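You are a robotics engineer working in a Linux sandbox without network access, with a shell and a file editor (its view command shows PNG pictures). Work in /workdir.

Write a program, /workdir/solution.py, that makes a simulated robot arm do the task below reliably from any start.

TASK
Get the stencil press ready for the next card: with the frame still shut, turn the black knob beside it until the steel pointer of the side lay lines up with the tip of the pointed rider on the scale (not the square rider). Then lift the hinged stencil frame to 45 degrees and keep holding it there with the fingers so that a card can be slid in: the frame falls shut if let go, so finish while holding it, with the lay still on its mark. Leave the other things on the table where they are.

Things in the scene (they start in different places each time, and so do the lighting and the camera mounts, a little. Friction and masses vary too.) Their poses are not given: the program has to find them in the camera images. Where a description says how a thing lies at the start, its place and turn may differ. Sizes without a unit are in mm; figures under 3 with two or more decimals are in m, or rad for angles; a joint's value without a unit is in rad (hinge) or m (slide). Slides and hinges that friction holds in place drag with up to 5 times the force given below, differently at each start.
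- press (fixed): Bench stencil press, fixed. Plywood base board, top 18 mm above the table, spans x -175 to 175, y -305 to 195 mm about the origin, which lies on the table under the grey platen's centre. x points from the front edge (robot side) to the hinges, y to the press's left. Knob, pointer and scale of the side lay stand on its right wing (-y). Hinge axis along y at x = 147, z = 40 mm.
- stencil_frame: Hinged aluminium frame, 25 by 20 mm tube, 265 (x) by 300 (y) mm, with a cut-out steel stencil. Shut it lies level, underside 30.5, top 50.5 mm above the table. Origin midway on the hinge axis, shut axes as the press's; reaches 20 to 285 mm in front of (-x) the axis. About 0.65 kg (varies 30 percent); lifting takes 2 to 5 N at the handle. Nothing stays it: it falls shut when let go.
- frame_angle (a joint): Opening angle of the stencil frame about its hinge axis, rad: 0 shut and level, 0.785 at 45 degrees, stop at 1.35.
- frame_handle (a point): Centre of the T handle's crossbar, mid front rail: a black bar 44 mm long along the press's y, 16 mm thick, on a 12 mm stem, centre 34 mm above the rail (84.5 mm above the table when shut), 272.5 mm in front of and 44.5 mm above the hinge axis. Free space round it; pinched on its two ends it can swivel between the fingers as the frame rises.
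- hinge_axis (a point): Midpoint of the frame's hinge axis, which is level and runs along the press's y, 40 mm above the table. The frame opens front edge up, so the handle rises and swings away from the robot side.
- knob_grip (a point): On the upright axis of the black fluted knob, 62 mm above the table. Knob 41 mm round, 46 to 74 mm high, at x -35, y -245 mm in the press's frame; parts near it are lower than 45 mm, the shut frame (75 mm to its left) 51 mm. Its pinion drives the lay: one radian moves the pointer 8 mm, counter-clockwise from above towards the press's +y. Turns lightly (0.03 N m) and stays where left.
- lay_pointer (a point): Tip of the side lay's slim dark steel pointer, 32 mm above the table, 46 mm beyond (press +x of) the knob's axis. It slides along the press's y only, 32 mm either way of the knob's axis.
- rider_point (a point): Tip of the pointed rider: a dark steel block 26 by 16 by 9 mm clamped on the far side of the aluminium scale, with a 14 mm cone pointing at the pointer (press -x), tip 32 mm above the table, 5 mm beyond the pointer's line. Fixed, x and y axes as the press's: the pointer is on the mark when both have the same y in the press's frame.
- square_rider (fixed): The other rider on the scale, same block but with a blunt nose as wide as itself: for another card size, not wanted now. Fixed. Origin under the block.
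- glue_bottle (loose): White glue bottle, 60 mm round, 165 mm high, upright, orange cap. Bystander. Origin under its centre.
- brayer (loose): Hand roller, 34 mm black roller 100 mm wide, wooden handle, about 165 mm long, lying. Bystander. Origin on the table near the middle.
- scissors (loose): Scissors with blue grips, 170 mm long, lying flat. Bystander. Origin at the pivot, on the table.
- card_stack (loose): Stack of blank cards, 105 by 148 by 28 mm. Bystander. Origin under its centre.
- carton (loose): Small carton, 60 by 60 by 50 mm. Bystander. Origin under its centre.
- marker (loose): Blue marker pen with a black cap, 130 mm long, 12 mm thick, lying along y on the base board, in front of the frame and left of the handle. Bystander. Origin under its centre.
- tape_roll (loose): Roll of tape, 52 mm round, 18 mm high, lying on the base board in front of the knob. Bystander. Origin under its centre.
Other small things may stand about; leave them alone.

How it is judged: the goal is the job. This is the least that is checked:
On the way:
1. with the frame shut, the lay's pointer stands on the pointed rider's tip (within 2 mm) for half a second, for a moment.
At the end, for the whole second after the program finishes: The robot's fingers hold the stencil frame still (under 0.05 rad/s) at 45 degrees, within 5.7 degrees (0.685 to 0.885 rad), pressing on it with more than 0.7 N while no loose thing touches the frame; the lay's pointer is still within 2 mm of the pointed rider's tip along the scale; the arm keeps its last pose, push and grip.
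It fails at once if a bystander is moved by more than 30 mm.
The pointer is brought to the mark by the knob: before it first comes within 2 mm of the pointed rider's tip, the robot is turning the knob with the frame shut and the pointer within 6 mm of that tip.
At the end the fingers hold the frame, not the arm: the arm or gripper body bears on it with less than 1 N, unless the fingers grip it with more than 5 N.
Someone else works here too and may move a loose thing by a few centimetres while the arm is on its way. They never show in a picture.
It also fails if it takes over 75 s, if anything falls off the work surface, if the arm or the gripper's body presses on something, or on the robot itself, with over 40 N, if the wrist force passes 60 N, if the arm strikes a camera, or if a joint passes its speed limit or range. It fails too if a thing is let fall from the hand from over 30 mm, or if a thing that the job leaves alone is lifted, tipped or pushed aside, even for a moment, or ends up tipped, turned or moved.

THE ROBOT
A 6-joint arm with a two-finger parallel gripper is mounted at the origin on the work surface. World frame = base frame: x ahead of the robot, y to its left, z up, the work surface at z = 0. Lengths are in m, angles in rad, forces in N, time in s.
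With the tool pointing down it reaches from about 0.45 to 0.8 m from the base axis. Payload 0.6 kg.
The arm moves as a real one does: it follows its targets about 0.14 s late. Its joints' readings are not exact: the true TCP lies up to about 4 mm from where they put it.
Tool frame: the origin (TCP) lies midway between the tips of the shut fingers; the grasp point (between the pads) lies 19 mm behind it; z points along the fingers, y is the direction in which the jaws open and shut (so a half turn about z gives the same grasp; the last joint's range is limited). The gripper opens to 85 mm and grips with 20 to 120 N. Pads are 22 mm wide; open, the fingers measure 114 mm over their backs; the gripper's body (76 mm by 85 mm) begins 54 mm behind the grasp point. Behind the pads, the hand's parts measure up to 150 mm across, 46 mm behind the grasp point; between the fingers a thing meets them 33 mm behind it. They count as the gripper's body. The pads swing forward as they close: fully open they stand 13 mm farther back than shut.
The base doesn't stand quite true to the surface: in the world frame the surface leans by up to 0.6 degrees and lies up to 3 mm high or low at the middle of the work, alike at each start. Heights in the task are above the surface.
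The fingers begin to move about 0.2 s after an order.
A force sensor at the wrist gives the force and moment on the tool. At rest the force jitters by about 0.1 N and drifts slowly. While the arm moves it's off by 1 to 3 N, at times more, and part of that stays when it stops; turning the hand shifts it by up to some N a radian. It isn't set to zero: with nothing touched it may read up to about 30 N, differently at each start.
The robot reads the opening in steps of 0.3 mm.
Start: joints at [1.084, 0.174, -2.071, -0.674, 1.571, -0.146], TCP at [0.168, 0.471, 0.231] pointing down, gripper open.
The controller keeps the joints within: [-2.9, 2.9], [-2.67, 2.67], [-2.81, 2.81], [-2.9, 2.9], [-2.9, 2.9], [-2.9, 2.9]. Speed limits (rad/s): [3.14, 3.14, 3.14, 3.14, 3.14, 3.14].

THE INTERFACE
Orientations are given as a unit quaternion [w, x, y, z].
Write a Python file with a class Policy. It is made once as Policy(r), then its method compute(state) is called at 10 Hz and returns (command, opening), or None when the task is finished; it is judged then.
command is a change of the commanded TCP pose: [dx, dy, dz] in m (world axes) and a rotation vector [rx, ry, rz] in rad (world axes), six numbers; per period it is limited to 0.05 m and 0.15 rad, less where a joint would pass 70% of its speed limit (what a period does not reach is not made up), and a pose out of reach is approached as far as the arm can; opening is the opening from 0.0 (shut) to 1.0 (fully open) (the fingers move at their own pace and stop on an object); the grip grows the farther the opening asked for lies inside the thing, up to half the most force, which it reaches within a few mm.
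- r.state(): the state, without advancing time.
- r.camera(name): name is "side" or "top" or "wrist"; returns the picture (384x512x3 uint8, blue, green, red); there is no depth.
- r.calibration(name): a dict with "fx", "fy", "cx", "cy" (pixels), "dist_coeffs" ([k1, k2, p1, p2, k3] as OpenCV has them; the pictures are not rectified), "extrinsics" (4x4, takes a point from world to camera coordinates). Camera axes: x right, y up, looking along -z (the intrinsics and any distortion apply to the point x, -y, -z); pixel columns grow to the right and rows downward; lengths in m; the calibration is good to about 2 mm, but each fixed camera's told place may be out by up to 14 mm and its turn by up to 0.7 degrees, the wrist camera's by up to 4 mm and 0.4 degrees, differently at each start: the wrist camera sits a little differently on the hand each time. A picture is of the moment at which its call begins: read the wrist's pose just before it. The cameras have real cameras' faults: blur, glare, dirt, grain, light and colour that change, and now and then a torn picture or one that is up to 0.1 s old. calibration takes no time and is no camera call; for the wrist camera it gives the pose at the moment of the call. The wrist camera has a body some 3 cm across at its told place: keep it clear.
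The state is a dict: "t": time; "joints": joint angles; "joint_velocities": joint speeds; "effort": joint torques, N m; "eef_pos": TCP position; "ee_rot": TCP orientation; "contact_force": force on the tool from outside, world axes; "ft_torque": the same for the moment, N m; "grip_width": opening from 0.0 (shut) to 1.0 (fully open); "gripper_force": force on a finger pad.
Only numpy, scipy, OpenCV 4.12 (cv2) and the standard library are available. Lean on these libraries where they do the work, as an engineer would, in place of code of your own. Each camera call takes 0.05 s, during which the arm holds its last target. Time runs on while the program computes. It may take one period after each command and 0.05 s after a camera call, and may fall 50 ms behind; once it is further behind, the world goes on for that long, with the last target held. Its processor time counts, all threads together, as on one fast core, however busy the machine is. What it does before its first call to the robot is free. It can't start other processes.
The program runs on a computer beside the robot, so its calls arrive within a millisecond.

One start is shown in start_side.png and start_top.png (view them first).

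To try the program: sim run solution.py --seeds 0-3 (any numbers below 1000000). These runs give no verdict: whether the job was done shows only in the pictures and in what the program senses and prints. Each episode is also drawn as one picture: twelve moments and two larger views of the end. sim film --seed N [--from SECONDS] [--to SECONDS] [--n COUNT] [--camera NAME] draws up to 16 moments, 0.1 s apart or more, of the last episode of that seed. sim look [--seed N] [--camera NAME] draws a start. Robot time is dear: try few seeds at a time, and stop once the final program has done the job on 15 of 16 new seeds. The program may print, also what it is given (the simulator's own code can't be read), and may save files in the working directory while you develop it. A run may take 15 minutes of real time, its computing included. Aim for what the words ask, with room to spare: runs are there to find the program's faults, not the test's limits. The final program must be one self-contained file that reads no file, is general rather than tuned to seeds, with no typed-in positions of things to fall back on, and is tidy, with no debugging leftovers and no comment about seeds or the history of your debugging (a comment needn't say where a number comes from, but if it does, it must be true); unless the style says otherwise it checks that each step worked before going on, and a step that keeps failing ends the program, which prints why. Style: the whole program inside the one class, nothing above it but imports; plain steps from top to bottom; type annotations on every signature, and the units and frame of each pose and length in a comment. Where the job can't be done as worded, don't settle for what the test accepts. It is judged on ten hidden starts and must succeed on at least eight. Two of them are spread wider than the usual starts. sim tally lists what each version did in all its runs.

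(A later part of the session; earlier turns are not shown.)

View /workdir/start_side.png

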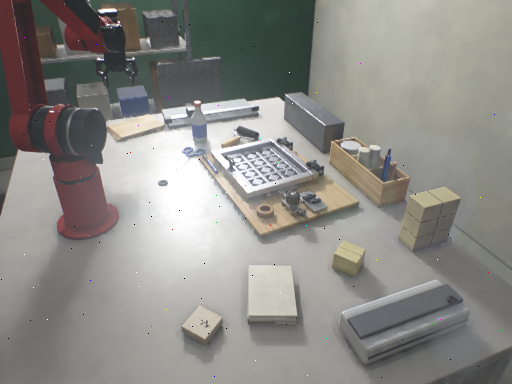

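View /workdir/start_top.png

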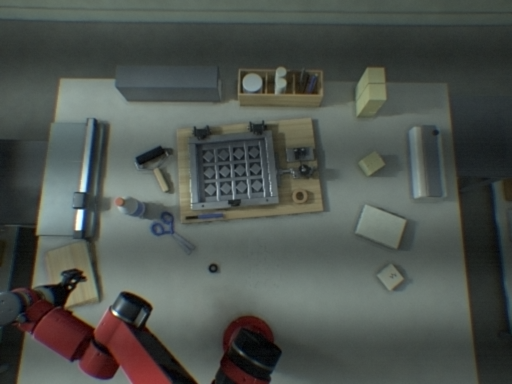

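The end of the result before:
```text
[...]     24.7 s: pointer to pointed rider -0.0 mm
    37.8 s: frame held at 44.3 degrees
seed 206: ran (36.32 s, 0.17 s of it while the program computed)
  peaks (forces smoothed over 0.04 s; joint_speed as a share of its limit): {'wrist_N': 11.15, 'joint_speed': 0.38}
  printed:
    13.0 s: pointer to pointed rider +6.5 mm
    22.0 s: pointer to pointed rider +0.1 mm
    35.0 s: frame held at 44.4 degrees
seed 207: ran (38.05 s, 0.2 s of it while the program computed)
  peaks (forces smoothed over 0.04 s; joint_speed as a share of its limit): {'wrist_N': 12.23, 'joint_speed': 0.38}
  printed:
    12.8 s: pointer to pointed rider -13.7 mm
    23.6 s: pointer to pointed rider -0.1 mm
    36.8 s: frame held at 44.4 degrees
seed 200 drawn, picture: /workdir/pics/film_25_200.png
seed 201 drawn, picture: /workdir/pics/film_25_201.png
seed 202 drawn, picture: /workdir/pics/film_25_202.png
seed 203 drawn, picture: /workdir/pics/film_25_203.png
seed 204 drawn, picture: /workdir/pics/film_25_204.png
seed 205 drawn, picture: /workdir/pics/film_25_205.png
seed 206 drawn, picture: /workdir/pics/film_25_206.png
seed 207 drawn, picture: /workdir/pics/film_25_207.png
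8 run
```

```bash
cd /workdir; sim run solution.py --seeds 208-215; python3 - <<'E'
import cv2,glob,numpy as np
for k,r in enumerate((range(200,208),range(208,216))):
    T=[cv2.resize(cv2.imread(glob.glob(f'pics/film_*_{s}.png')[0])[675:],None,fx=.8,fy=.8,interpolation=cv2.INTER_AREA) for s in r]
    cv2.imwrite(f'm{k}.png',np.vstack([np.hstack(T[i:i+2]) for i in range(0,8,2)]))
E
sim tally
```

View /workdir/m0.png

View /workdir/m1.png

```text
seed 208: ran (40.15 s, 0.2 s of it while the program computed)
  peaks (forces smoothed over 0.04 s; joint_speed as a share of its limit): {'wrist_N': 11.74, 'joint_speed': 0.38}
  printed:
    13.2 s: pointer to pointed rider -20.0 mm
    25.8 s: pointer to pointed rider -0.1 mm
    38.9 s: frame held at 44.5 degrees
seed 209: ran (41.34 s, 0.19 s of it while the program computed)
  peaks (forces smoothed over 0.04 s; joint_speed as a share of its limit): {'wrist_N': 11.25, 'joint_speed': 0.38}
  printed:
    13.4 s: pointer to pointed rider -21.0 mm
    26.4 s: pointer to pointed rider -0.0 mm
    40.0 s: frame held at 43.9 degrees
seed 210: ran (37.06 s, 0.21 s of it while the program computed)
  peaks (forces smoothed over 0.04 s; joint_speed as a share of its limit): {'wrist_N': 12.83, 'joint_speed': 0.39}
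  printed:
    13.0 s: pointer to pointed rider +9.8 mm
    22.8 s: pointer to pointed rider +0.0 mm
    35.8 s: frame held at 44.3 degrees
seed 211: ran (39.01 s, 0.16 s of it while the program computed)
  peaks (forces smoothed over 0.04 s; joint_speed as a share of its limit): {'wrist_N': 11.32, 'joint_speed': 0.38}
  printed:
    13.1 s: pointer to pointed rider -13.7 mm
    24.1 s: pointer to pointed rider -0.0 mm
    37.7 s: frame held at 44.7 degrees
seed 212: ran (40.43 s, 0.17 s of it while the program computed)
  peaks (forces smoothed over 0.04 s; joint_speed as a share of its limit): {'wrist_N': 11.02, 'joint_speed': 0.38}
  printed:
    13.0 s: pointer to pointed rider -21.0 mm
    26.0 s: pointer to pointed rider -0.0 mm
    39.1 s: frame held at 44.4 degrees
seed 213: ran (39.93 s, 0.18 s of it while the program computed)
  peaks (forces smoothed over 0.04 s; joint_speed as a share of its limit): {'wrist_N': 11.07, 'joint_speed': 0.38}
  printed:
    13.0 s: pointer to pointed rider -18.8 mm
    25.5 s: pointer to pointed rider +0.1 mm
    38.6 s: frame held at 44.5 degrees
seed 214: ran (39.93 s, 0.17 s of it while the program computed)
  peaks (forces smoothed over 0.04 s; joint_speed as a share of its limit): {'wrist_N': 14.12, 'joint_speed': 0.38}
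  printed:
    13.1 s: pointer to pointed rider +18.8 mm
    25.6 s: pointer to pointed rider +0.0 mm
    38.6 s: frame held at 44.0 degrees
seed 215: ran (36.63 s, 0.17 s of it while the program computed)
  peaks (forces smoothed over 0.04 s; joint_speed as a share of its limit): {'wrist_N': 12.28, 'joint_speed': 0.37}
  printed:
    13.0 s: pointer to pointed rider -9.3 mm
    22.7 s: pointer to pointed rider -0.0 mm
    35.3 s: frame held at 44.3 degrees
seed 208 drawn, picture: /workdir/pics/film_33_208.png
seed 209 drawn, picture: /workdir/pics/film_33_209.png
seed 210 drawn, picture: /workdir/pics/film_33_210.png
seed 211 drawn, picture: /workdir/pics/film_33_211.png
seed 212 drawn, picture: /workdir/pics/film_33_212.png
seed 213 drawn, picture: /workdir/pics/film_33_213.png
seed 214 drawn, picture: /workdir/pics/film_33_214.png
seed 215 drawn, picture: /workdir/pics/film_33_215.png
8 run
version 1, probe0.py: 1 runs, on seeds 0; peak wrist force 0 N, highest fall 0 mm, largest shift of a thing to be left alone 0 mm
version 2, probe1.py: 2 runs, on seeds 0-1; peak wrist force 2 N, highest fall 0 mm, largest shift of a thing to be left alone 0 mm
version 3, touch.py: 2 runs, on seeds 2-3; peak wrist force 14 N, highest fall 0 mm, largest shift of a thing to be left alone 0 mm
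version 4, dev.py: 2 runs, on seeds 0-1; peak wrist force 13 N, highest fall 0 mm, largest shift of a thing to be left alone 0 mm
version 5, dev.py: 6 runs, on seeds 4-9; peak wrist force 16 N, highest fall 0 mm, largest shift of a thing to be left alone 0 mm
version 6, dev.py: 4 runs, on seeds 100-103; peak wrist force 13 N, highest fall 0 mm, largest shift of a thing to be left alone 0 mm
version 7, solution.py as it stands: 16 runs, on seeds 200-215; peak wrist force 14 N, highest fall 0 mm, largest shift of a thing to be left alone 0 mm
```

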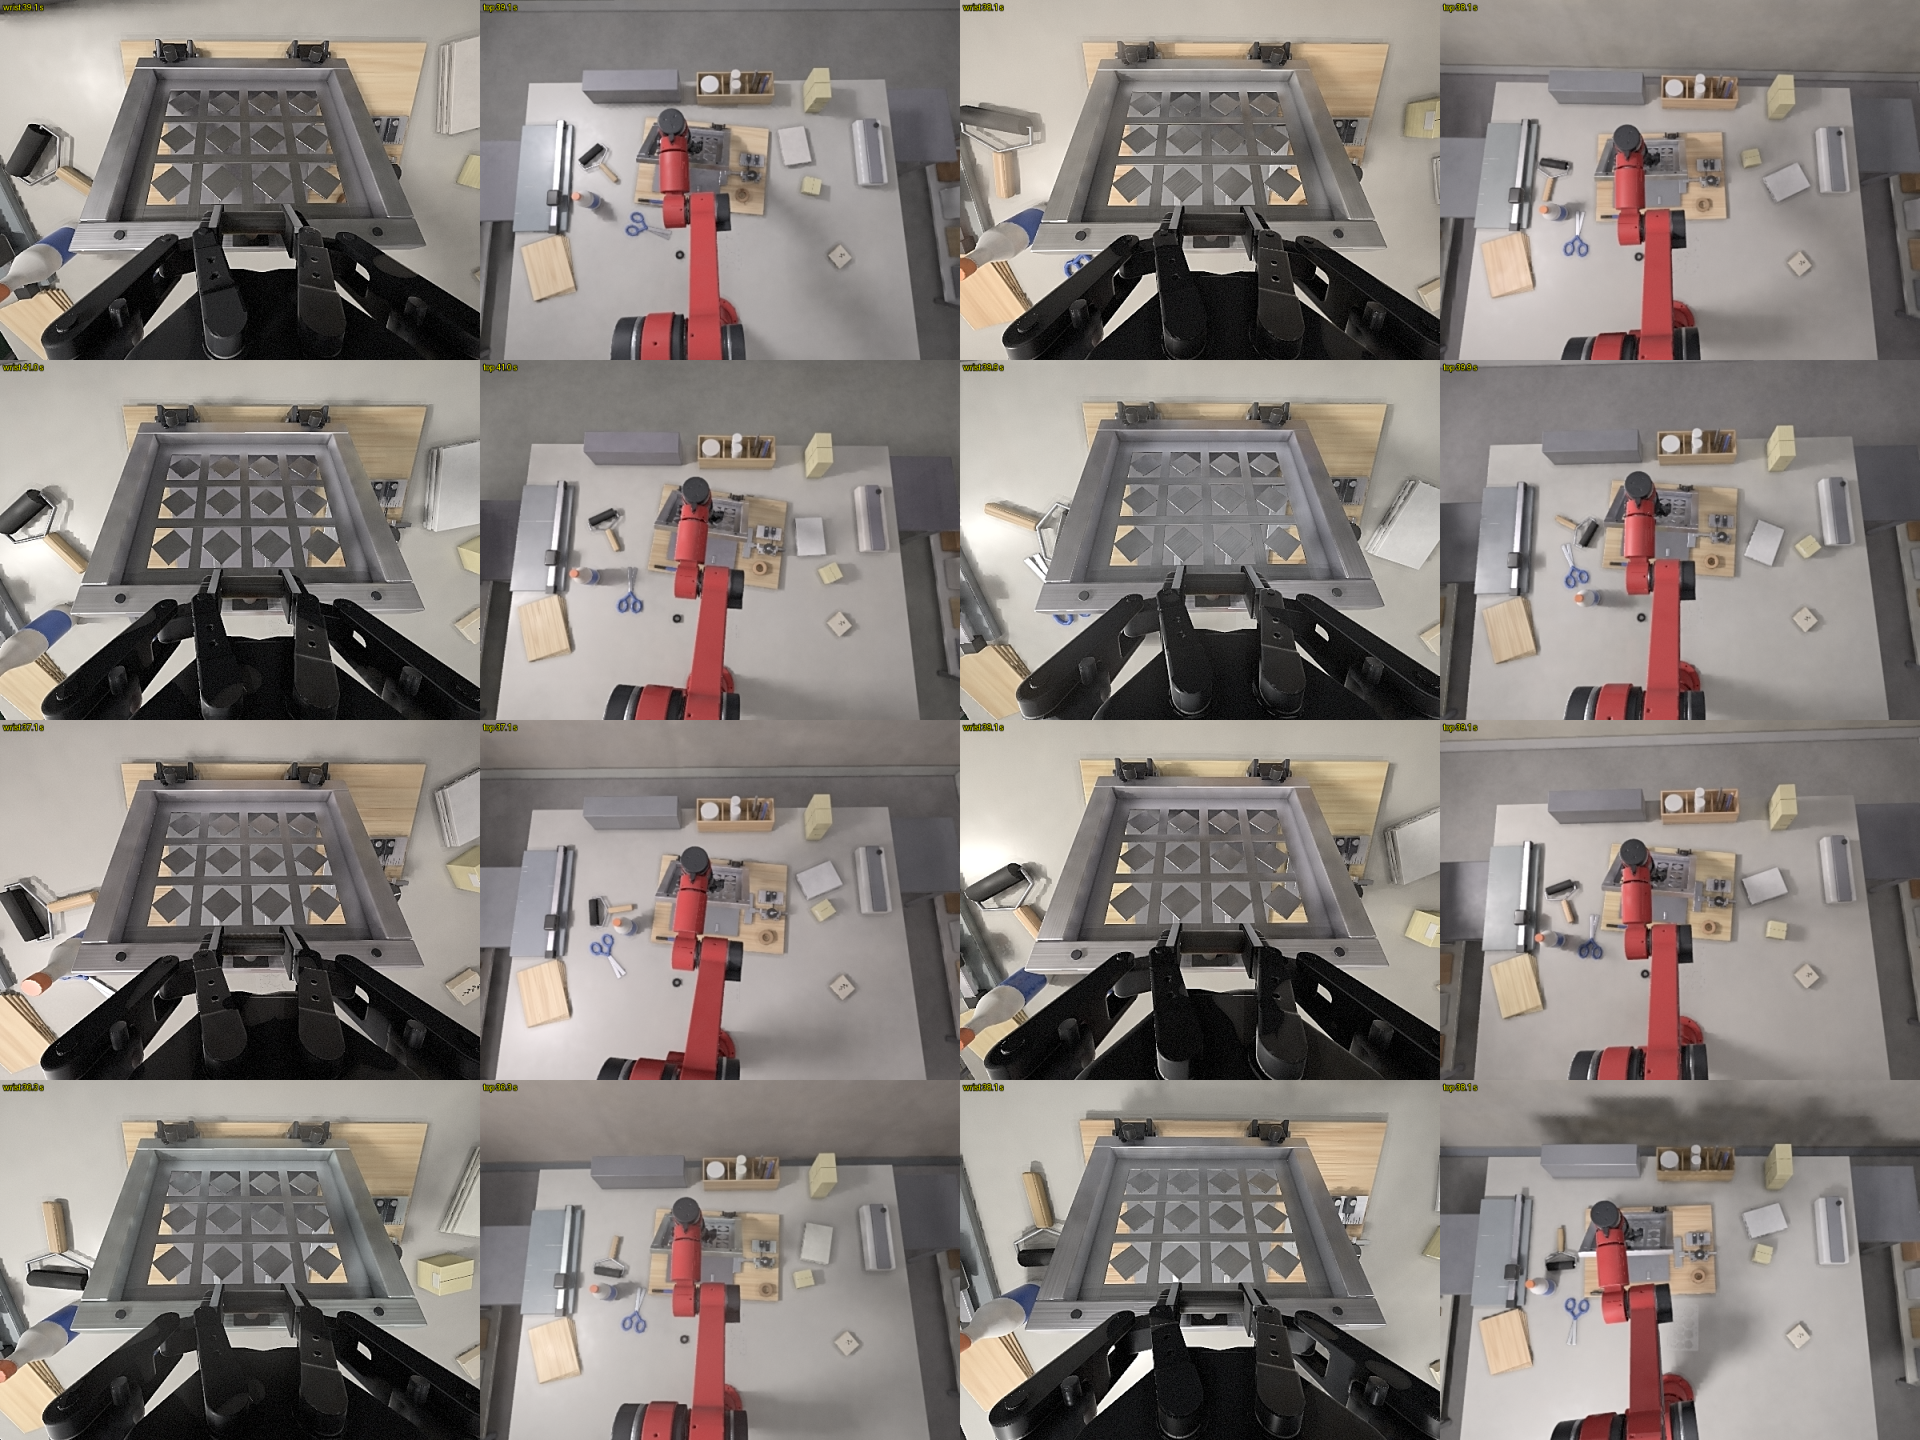

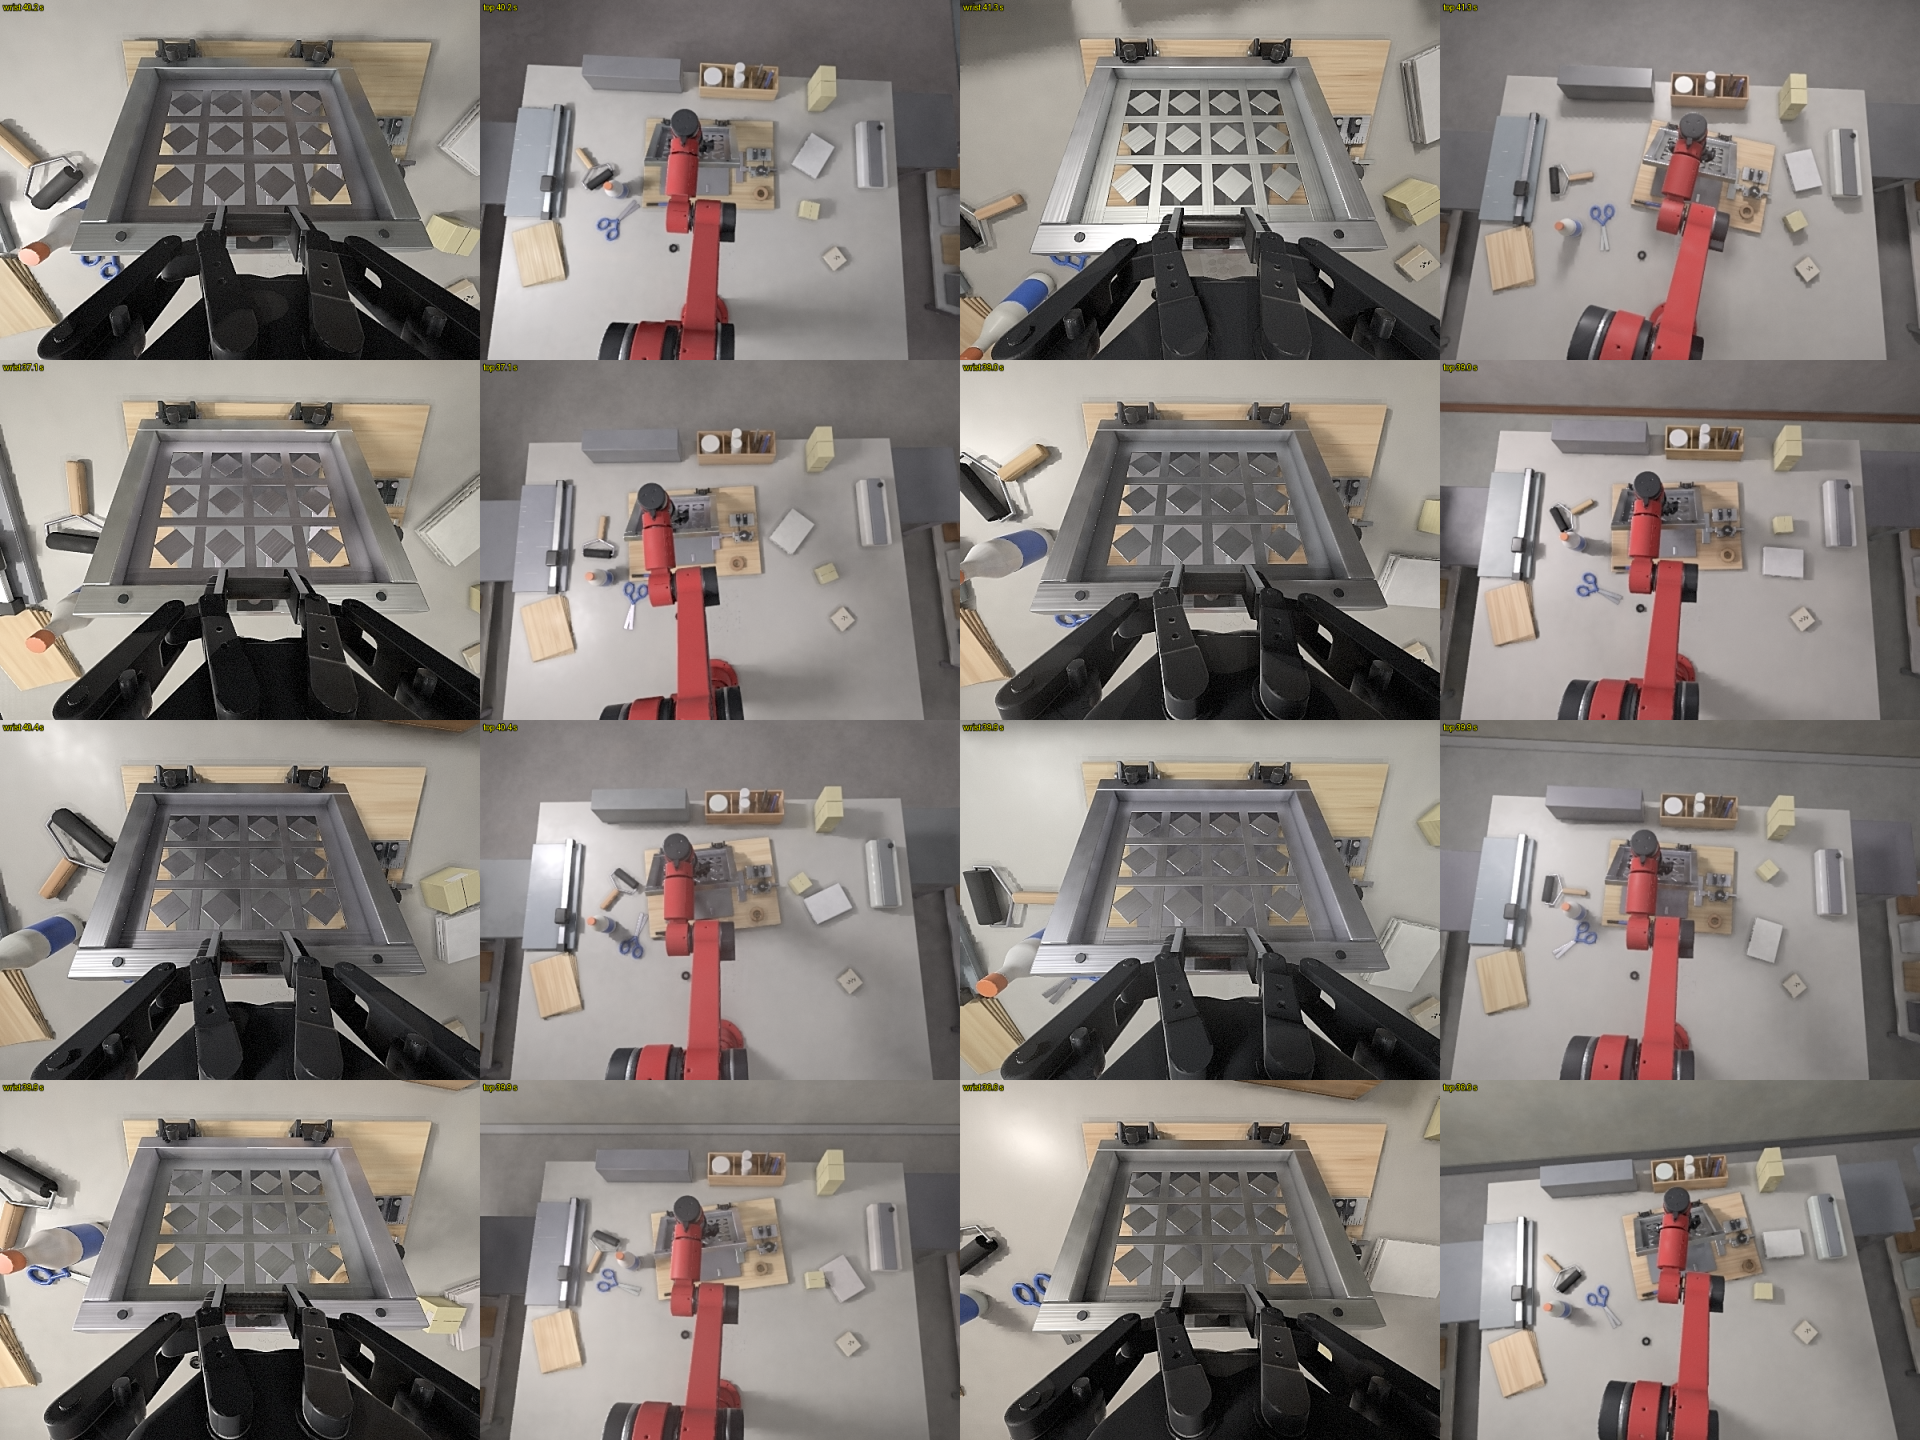

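```bash
cd /workdir; python3 - <<'E'
import subprocess,cv2,numpy as np,re
t=dict(zip(range(200,216),[24.8,23.8,24.6,25.6,22.2,24.7,22.0,23.6,25.8,26.4,22.8,24.1,26.0,25.5,25.6,22.7]))
T=[]
for s,x in t.items():
    o=subprocess.run(f'sim film --seed {s} --from {x-.1:.1f} --to {x:.1f} --n 1 --camera wrist',shell=True,capture_output=True,text=True)
    im=cv2.imread(re.search(r'/workdir\S+png',o.stdout).group());h,w=im.shape[:2]
    c=im[int(.25*h):int(.58*h),int(.36*w):int(.64*w)];c=cv2.resize(c,(380,336),interpolation=cv2.INTER_CUBIC);cv2.putText(c,str(s),(4,16),0,.5,(0,0,255),1);T.append(c)
print(im.shape)
cv2.imwrite('m.png',np.vstack([np.hstack(T[i:i+4]) for i in range(0,16,4)]))
E
```

View /workdir/m.png

```text
(450, 1200, 3)
```

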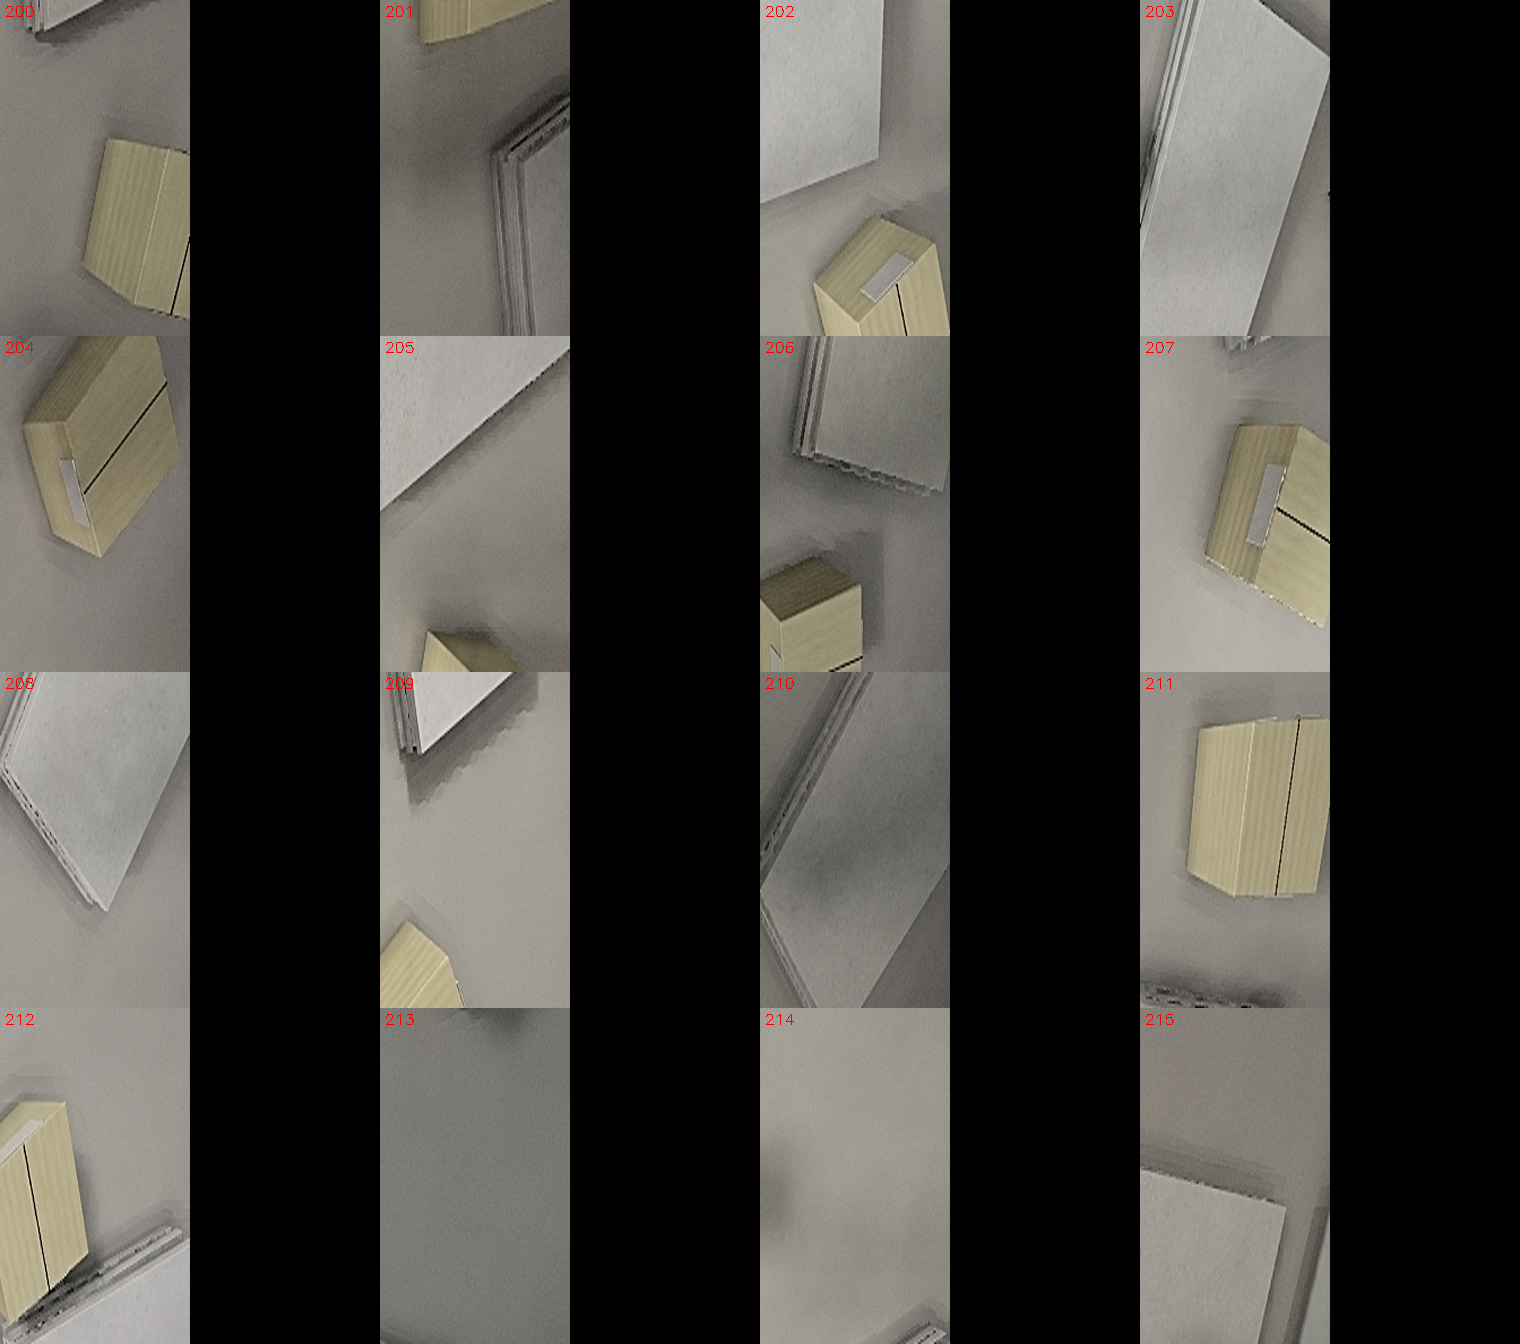

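```bash
cd /workdir; python3 - <<'E'
import cv2,numpy as np,glob,os
F=sorted(glob.glob('pics/*.png'),key=os.path.getmtime)[-16:];print(F[0],F[-1])
T=[]
for s,f in zip(range(200,216),F):
    c=cv2.resize(cv2.imread(f)[90:230,220:380],(380,333),interpolation=cv2.INTER_CUBIC);cv2.putText(c,str(s),(4,16),0,.5,(0,0,255),1);T.append(c)
cv2.imwrite('m.png',np.vstack([np.hstack(T[i:i+4]) for i in range(0,16,4)]))
E
```

View /workdir/m.png

```text
pics/part_0_200.png pics/part_15_215.png
```

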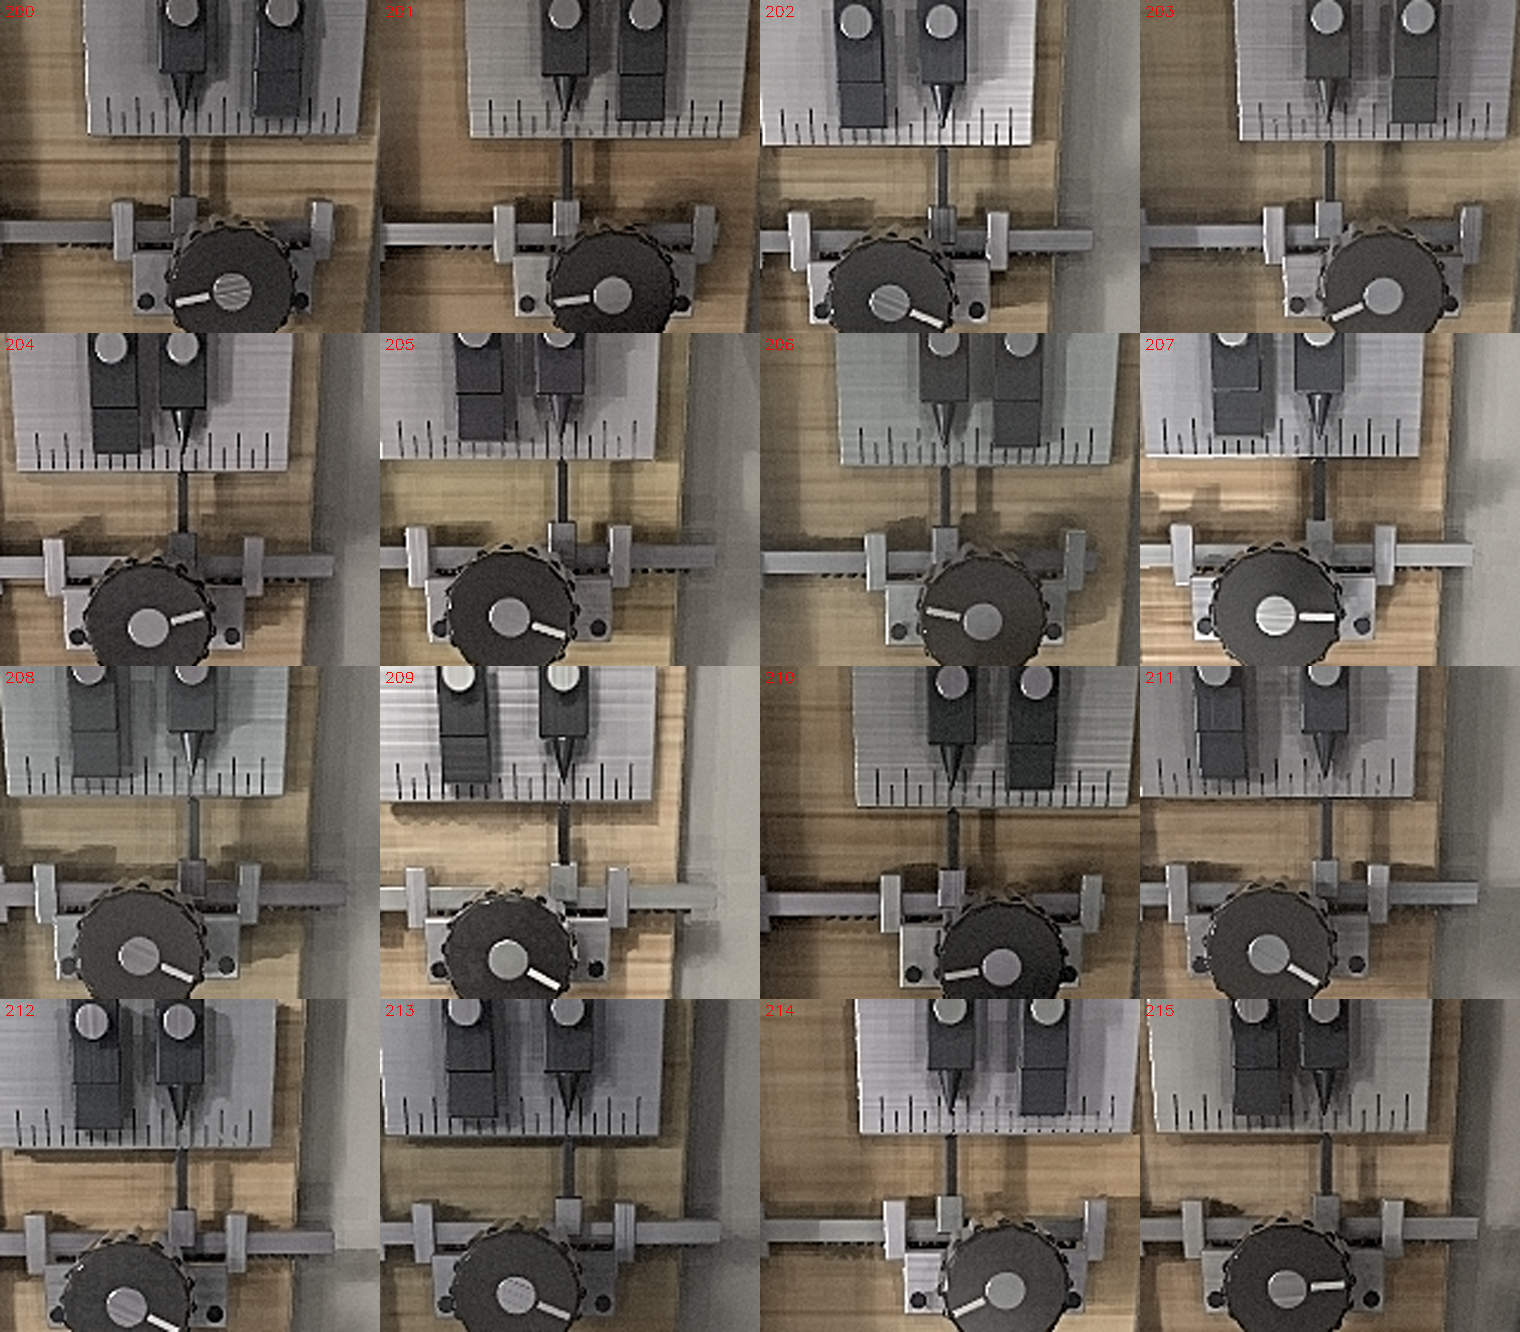

